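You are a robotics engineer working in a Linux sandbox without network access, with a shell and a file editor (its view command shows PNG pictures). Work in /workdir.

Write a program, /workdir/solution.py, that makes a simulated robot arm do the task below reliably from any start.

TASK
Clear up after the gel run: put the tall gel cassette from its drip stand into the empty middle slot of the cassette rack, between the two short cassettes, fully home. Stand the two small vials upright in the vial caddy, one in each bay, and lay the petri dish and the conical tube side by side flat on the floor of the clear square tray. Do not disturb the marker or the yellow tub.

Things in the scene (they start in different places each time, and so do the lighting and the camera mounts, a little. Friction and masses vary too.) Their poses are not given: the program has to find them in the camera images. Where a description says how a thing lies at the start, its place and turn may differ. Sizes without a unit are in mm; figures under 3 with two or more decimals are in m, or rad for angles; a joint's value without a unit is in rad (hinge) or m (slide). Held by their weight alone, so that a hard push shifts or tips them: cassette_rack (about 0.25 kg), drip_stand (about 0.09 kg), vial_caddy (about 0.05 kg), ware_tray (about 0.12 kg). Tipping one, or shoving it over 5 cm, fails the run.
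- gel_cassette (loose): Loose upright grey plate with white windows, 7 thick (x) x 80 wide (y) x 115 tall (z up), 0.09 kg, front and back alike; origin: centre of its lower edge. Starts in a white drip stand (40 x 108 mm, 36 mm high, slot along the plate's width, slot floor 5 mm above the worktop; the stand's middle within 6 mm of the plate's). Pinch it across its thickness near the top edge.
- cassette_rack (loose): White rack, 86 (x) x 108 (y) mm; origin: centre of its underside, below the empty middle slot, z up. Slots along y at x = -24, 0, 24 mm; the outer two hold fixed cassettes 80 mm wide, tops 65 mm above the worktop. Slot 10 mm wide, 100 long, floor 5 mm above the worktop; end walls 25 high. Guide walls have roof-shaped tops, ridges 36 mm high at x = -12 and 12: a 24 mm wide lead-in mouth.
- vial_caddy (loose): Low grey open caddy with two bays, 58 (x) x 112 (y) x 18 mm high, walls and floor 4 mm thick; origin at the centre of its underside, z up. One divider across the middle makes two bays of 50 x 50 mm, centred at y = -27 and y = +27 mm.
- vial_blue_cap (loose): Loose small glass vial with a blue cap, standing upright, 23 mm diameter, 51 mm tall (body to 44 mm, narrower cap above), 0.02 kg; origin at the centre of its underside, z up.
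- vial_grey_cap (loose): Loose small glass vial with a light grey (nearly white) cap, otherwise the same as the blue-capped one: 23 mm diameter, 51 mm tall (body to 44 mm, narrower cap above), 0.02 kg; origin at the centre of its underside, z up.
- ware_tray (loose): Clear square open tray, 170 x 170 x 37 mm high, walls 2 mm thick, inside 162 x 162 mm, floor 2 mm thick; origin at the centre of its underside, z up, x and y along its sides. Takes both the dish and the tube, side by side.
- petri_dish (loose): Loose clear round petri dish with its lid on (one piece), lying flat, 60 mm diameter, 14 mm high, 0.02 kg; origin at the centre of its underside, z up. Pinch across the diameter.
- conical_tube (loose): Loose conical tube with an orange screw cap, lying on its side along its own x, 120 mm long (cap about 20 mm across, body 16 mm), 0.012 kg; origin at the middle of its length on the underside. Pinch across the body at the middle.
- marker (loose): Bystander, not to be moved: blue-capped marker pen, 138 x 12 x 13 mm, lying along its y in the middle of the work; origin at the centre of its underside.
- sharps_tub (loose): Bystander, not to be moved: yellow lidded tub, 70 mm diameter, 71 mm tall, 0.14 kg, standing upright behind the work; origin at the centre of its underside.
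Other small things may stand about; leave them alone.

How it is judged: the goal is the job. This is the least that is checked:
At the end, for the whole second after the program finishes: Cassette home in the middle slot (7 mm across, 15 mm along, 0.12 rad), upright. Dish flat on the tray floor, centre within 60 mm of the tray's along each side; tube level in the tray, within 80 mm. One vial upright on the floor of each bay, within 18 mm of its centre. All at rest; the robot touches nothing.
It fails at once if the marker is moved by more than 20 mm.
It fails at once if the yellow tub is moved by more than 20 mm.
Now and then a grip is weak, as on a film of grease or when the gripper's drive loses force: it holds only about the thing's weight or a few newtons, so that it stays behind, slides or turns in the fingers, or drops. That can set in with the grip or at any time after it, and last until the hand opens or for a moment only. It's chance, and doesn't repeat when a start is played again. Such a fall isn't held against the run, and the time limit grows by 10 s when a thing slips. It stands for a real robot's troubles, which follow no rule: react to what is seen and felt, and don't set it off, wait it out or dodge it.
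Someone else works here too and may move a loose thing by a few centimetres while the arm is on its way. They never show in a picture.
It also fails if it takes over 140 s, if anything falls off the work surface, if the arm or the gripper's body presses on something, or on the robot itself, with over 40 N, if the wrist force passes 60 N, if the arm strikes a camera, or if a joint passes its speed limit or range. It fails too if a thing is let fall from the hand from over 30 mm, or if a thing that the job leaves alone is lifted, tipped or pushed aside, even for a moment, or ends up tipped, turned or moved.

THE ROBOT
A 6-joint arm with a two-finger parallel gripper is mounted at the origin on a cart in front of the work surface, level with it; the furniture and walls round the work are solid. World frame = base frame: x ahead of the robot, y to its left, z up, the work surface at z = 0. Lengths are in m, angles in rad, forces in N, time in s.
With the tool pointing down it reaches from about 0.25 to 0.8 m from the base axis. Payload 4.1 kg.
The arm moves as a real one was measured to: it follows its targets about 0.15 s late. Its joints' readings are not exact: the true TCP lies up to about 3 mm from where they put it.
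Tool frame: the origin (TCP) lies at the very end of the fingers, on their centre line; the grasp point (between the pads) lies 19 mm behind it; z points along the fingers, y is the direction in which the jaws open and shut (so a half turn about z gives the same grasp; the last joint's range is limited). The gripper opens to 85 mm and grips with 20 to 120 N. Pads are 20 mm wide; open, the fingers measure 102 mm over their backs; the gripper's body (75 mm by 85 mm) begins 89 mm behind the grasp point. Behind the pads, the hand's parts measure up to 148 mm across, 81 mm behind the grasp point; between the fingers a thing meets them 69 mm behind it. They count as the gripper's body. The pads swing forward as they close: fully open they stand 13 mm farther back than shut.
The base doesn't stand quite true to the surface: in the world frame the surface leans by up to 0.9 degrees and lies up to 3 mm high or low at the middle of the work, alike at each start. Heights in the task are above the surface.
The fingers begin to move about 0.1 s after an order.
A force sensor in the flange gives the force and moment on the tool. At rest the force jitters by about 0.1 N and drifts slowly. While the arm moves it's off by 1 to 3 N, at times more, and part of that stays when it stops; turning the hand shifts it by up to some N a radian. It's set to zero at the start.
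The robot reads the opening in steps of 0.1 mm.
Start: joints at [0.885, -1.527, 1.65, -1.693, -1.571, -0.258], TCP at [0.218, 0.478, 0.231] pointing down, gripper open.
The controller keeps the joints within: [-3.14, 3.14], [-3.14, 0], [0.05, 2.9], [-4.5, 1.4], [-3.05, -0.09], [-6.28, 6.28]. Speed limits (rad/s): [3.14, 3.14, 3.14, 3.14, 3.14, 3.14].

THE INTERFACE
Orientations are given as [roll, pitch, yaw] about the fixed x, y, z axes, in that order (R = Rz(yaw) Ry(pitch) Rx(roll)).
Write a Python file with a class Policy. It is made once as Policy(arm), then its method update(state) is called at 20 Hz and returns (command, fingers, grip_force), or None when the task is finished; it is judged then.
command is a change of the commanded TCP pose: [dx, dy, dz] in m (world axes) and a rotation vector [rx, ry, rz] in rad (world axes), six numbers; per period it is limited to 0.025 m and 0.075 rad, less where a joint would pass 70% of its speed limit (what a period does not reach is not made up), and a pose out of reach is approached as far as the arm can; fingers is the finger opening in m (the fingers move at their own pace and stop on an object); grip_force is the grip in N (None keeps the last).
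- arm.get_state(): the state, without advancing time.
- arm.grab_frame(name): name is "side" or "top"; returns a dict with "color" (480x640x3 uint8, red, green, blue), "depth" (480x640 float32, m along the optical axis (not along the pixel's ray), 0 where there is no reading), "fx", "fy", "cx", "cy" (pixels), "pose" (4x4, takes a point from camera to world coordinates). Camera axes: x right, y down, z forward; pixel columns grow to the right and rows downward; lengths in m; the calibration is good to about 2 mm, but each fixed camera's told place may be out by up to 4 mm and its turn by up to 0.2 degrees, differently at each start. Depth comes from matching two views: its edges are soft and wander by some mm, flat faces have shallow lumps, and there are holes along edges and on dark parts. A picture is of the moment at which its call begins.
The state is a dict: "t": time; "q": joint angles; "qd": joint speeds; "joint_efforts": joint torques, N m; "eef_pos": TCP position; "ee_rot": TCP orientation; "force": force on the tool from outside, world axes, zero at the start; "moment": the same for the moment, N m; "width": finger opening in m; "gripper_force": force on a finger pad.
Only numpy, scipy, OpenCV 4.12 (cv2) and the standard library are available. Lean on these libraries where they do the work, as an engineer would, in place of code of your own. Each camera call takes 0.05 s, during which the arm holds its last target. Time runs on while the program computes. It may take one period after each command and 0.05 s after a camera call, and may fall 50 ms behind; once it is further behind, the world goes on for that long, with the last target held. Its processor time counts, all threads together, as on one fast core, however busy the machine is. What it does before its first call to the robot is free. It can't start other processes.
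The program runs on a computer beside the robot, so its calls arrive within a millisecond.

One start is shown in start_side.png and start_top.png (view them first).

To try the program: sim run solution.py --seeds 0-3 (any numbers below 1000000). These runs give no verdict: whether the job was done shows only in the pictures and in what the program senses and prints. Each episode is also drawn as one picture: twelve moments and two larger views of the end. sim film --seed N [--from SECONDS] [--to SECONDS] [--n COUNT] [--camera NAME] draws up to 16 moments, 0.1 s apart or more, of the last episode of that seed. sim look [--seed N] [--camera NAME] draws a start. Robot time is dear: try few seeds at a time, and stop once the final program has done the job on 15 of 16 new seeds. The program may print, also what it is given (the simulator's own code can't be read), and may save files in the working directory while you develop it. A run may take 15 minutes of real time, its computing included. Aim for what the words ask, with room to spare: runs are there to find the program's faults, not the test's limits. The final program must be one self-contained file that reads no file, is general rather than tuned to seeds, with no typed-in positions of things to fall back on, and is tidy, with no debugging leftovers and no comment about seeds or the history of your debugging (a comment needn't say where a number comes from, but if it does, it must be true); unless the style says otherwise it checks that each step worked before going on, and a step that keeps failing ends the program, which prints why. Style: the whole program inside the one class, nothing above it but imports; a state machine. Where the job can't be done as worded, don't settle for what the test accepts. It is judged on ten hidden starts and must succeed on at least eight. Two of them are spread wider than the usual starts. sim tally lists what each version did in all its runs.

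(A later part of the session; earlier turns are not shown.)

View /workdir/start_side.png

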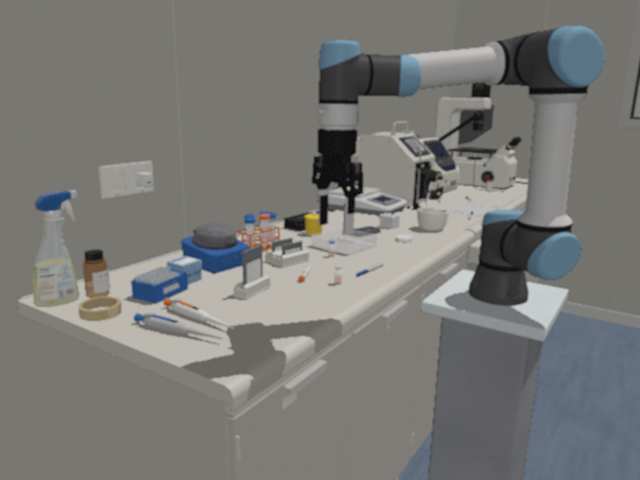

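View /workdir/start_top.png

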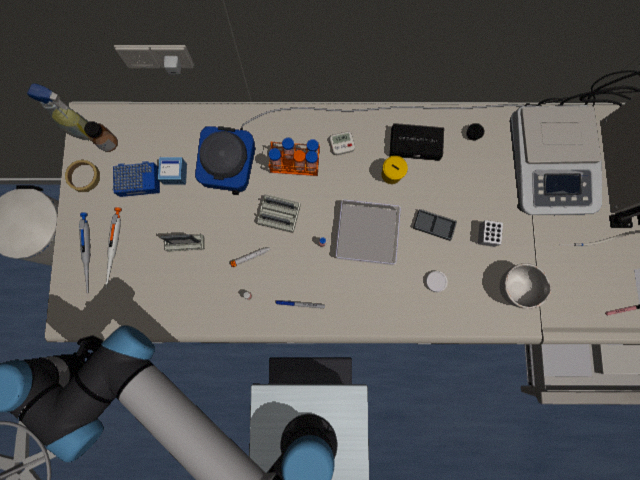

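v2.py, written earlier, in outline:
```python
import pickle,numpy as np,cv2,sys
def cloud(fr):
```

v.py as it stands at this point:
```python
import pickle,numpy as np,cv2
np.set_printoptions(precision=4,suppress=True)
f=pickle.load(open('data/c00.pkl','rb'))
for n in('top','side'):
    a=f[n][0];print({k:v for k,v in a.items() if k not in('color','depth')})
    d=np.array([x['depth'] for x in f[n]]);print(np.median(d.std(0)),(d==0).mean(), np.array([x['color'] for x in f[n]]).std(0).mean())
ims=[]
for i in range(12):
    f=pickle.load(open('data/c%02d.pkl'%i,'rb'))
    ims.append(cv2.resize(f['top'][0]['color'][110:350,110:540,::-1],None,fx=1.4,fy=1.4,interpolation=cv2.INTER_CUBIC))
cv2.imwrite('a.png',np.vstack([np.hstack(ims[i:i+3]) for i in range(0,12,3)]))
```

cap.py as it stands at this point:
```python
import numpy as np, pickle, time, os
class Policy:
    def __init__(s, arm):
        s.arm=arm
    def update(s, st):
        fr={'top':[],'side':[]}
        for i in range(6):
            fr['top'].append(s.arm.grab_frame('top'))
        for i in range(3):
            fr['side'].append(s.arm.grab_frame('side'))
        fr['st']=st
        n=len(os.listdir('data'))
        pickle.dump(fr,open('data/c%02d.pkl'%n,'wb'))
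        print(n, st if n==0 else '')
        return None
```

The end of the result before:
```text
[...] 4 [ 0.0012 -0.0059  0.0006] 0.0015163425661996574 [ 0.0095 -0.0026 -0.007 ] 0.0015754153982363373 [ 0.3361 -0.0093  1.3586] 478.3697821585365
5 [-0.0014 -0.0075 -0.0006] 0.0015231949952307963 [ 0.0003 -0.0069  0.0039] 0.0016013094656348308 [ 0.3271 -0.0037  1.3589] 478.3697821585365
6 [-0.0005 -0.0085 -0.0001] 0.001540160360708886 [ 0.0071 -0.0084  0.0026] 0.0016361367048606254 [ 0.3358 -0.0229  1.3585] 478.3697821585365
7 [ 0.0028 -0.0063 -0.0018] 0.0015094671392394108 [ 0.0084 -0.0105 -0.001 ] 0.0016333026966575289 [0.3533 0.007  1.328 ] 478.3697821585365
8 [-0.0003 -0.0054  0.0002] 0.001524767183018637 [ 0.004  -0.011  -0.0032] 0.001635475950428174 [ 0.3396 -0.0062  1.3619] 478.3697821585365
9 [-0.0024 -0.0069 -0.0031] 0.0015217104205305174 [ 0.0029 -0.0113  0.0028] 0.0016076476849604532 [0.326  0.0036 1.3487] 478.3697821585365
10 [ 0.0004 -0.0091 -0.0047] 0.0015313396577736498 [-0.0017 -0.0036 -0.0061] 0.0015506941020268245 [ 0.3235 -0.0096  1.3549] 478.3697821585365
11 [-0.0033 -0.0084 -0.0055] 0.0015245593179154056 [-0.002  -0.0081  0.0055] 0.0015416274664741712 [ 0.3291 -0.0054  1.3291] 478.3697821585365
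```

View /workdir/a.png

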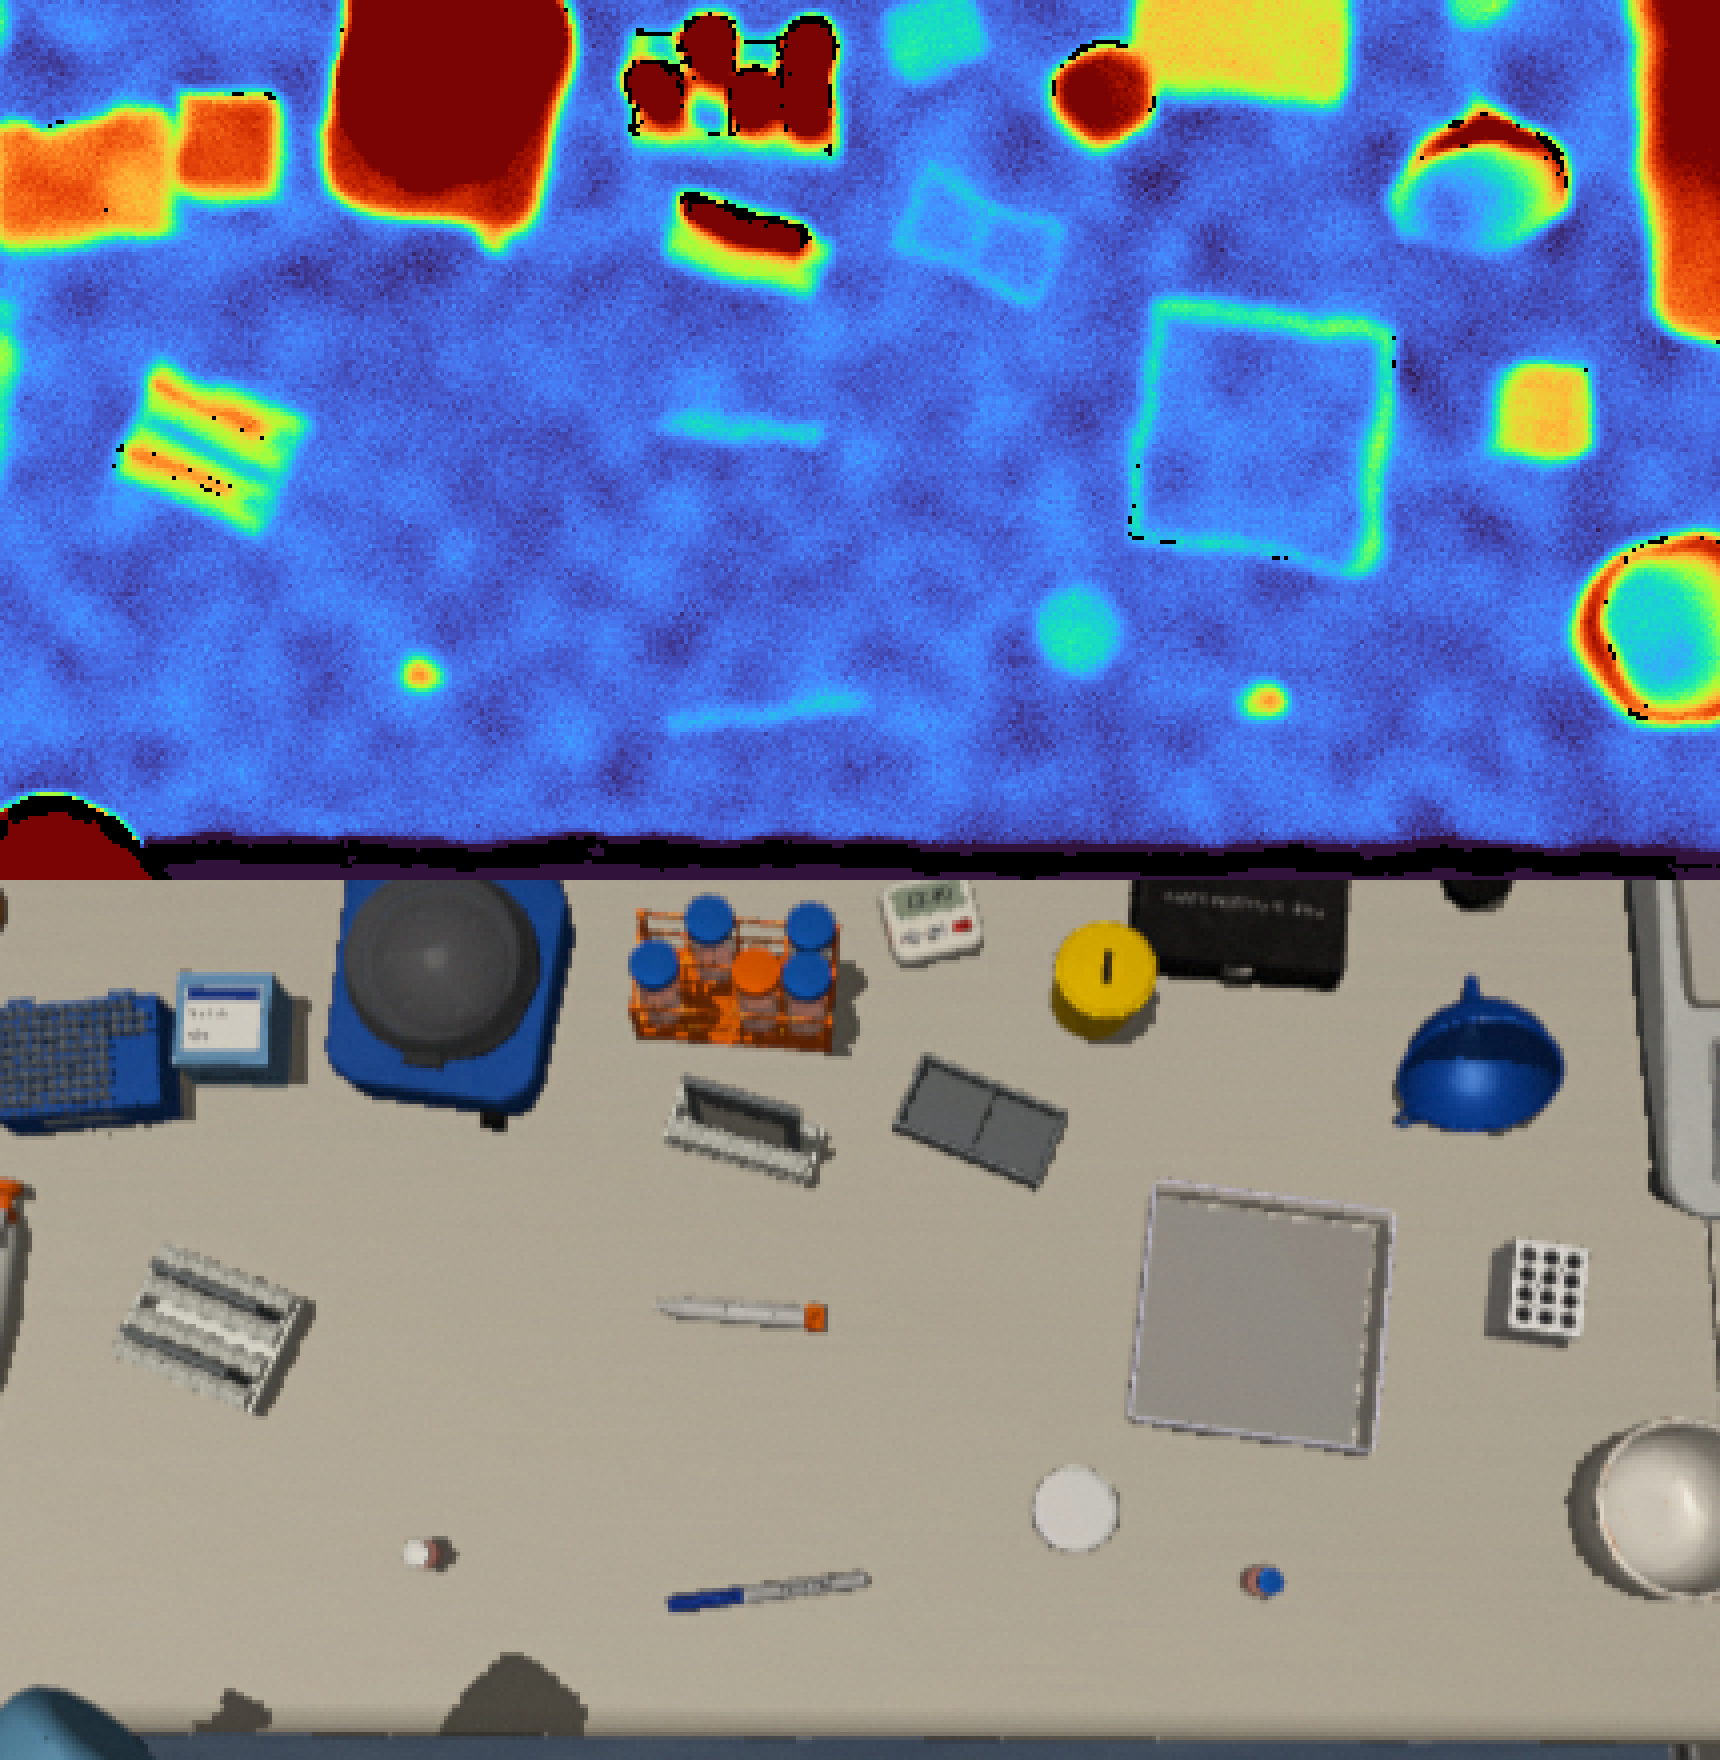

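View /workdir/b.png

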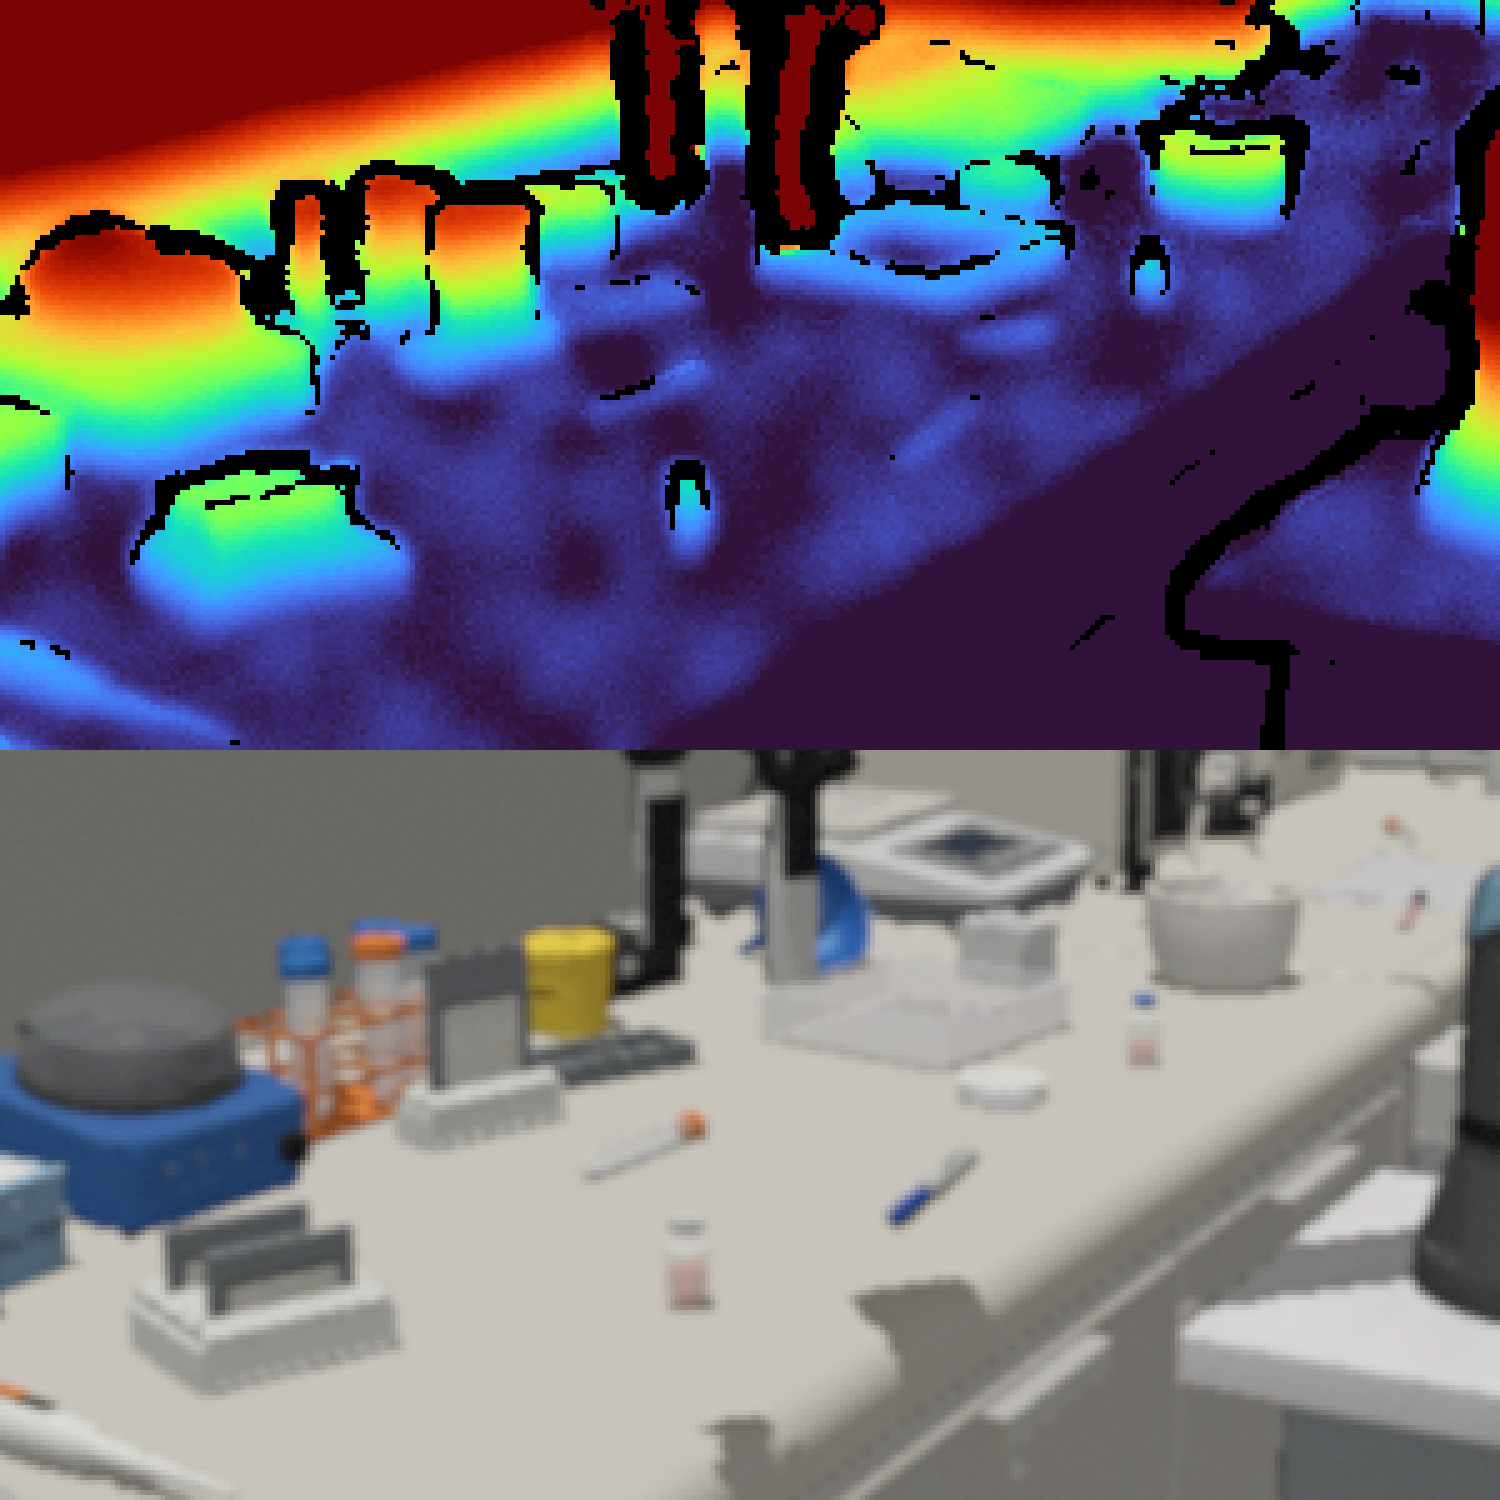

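```bash
cd /workdir; sed -i "s/n=len(os.listdir('data'))/n=int(st['q'][0]*0)+len(os.listdir('data'))/" cap.py; for s in $(seq 12 39); do sim run cap.py --seeds $s-$s >/dev/null; done; ls data | wc -l; cat > v.py <<'E'
import pickle,numpy as np,cv2
ims=[]
for i in range(12,40):
    f=pickle.load(open('data/c%02d.pkl'%i,'rb'))
    ims.append(cv2.resize(f['top'][0]['color'][110:350,80:560,::-1],None,fx=1,fy=1,interpolation=cv2.INTER_CUBIC))
cv2.imwrite('a.png',np.vstack([np.hstack(ims[i:i+4]) for i in range(0,28,4)]))
from v2 import *
f=pickle.load(open('data/c00.pkl','rb'))
P,ok,c=cloud(f['top'][:3]);P2,ok,c=cloud(f['top'][3:])
s=np.s_[280:320,120:190]
a=cv2.GaussianBlur(P[...,2],(0,0),2)[s];b=cv2.GaussianBlur(P2[...,2],(0,0),2)[s];print(a.std(),(a-b).std())
E
python3 v.py
```

View /workdir/a.png

```text
40
0.0014348571694327813 0.0009105398172060864
```

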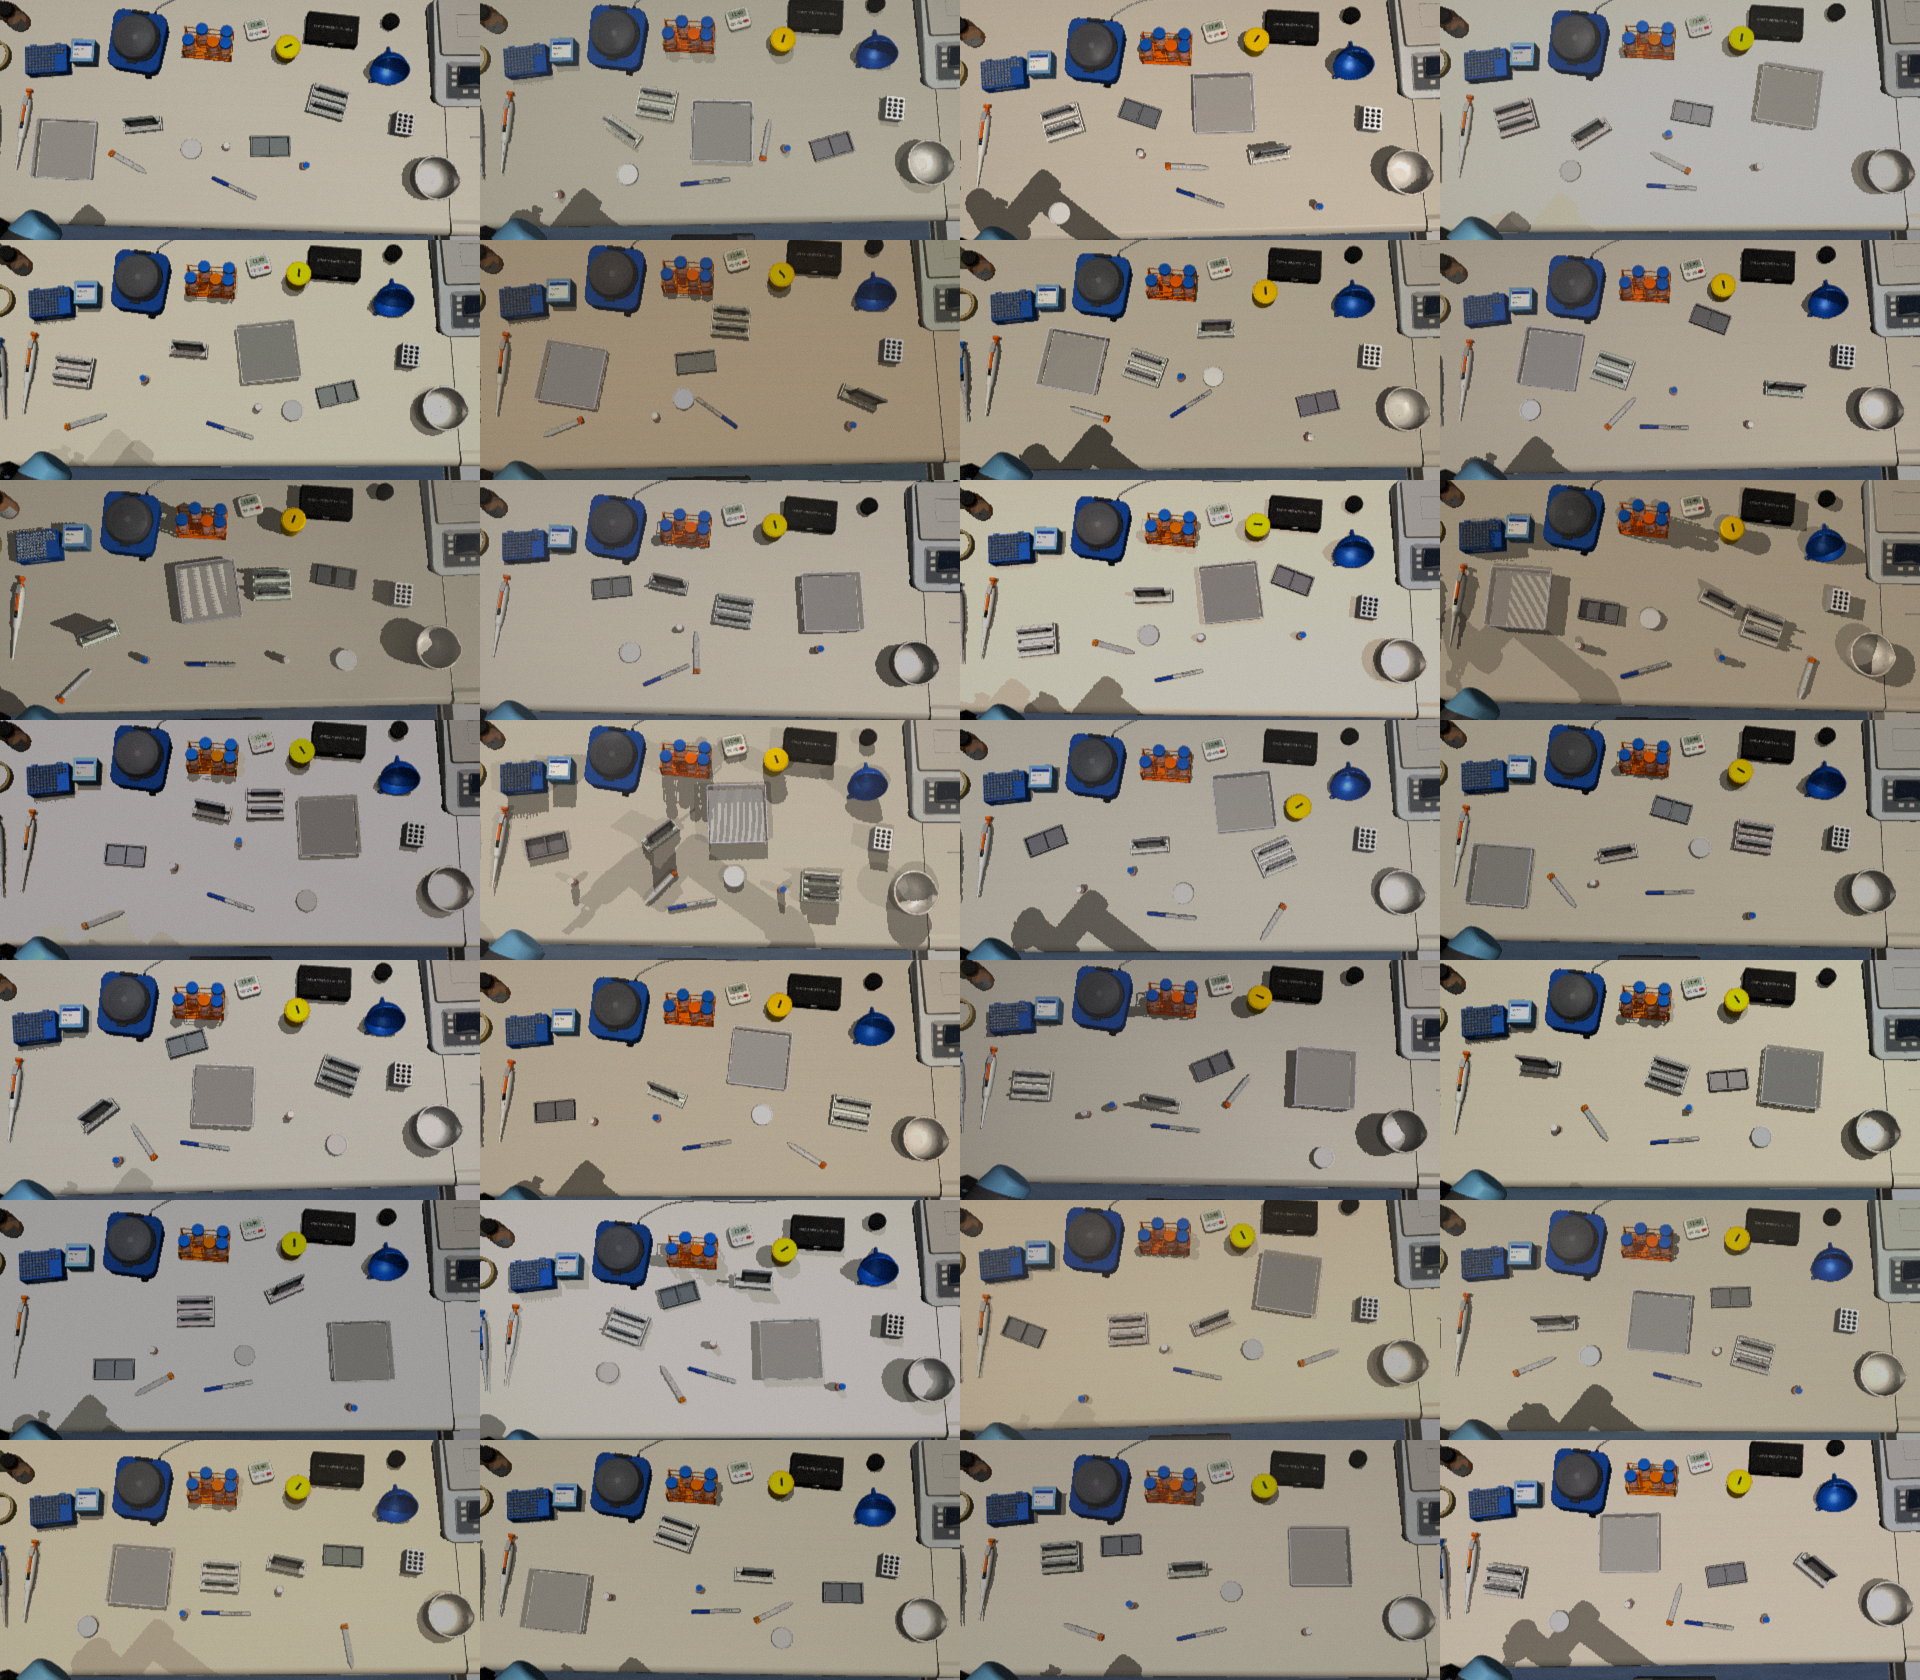

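```bash
cd /workdir; cat > v3.py <<'E'
from v2 import *
from scipy import ndimage as nd
ims=[];cs=[]
for i in (13,17,20,21,23,25,33,28):
    f=pickle.load(open('data/c%02d.pkl'%i,'rb'))
    P,ok,c=cloud(f['top'][:4]);pl,s=plane(P,ok)
    h=P[...,2]-P[...,:2]@pl[:2]-pl[2]
    R=.003
    ii=np.round((.85-P[...,0])/R).astype(int);jj=np.round((.65-P[...,1])/R).astype(int)
    m=ok&(ii>=0)&(ii<210)&(jj>=0)&(jj<433)
    H=np.full((210,433),-1.);np.maximum.at(H,(ii[m],jj[m]),h[m])
    im=cv2.applyColorMap(np.clip((H+.01)/.08*255,0,255).astype('u1'),cv2.COLORMAP_TURBO);im[H==-1]=0
    ims.append(cv2.resize(im,None,fx=2.2,fy=2.2,interpolation=cv2.INTER_NEAREST))
    cs.append(cv2.resize(c[150:330,130:500,::-1].astype('u1'),None,fx=2.6,fy=2.6,interpolation=cv2.INTER_CUBIC))
cv2.imwrite('a.png',np.vstack([np.hstack(ims[i:i+2]) for i in range(0,8,2)]))
cv2.imwrite('b.png',np.vstack([np.hstack(cs[i:i+2]) for i in range(0,8,2)]))
E
python3 v3.py
```

View /workdir/a.png

View /workdir/b.png

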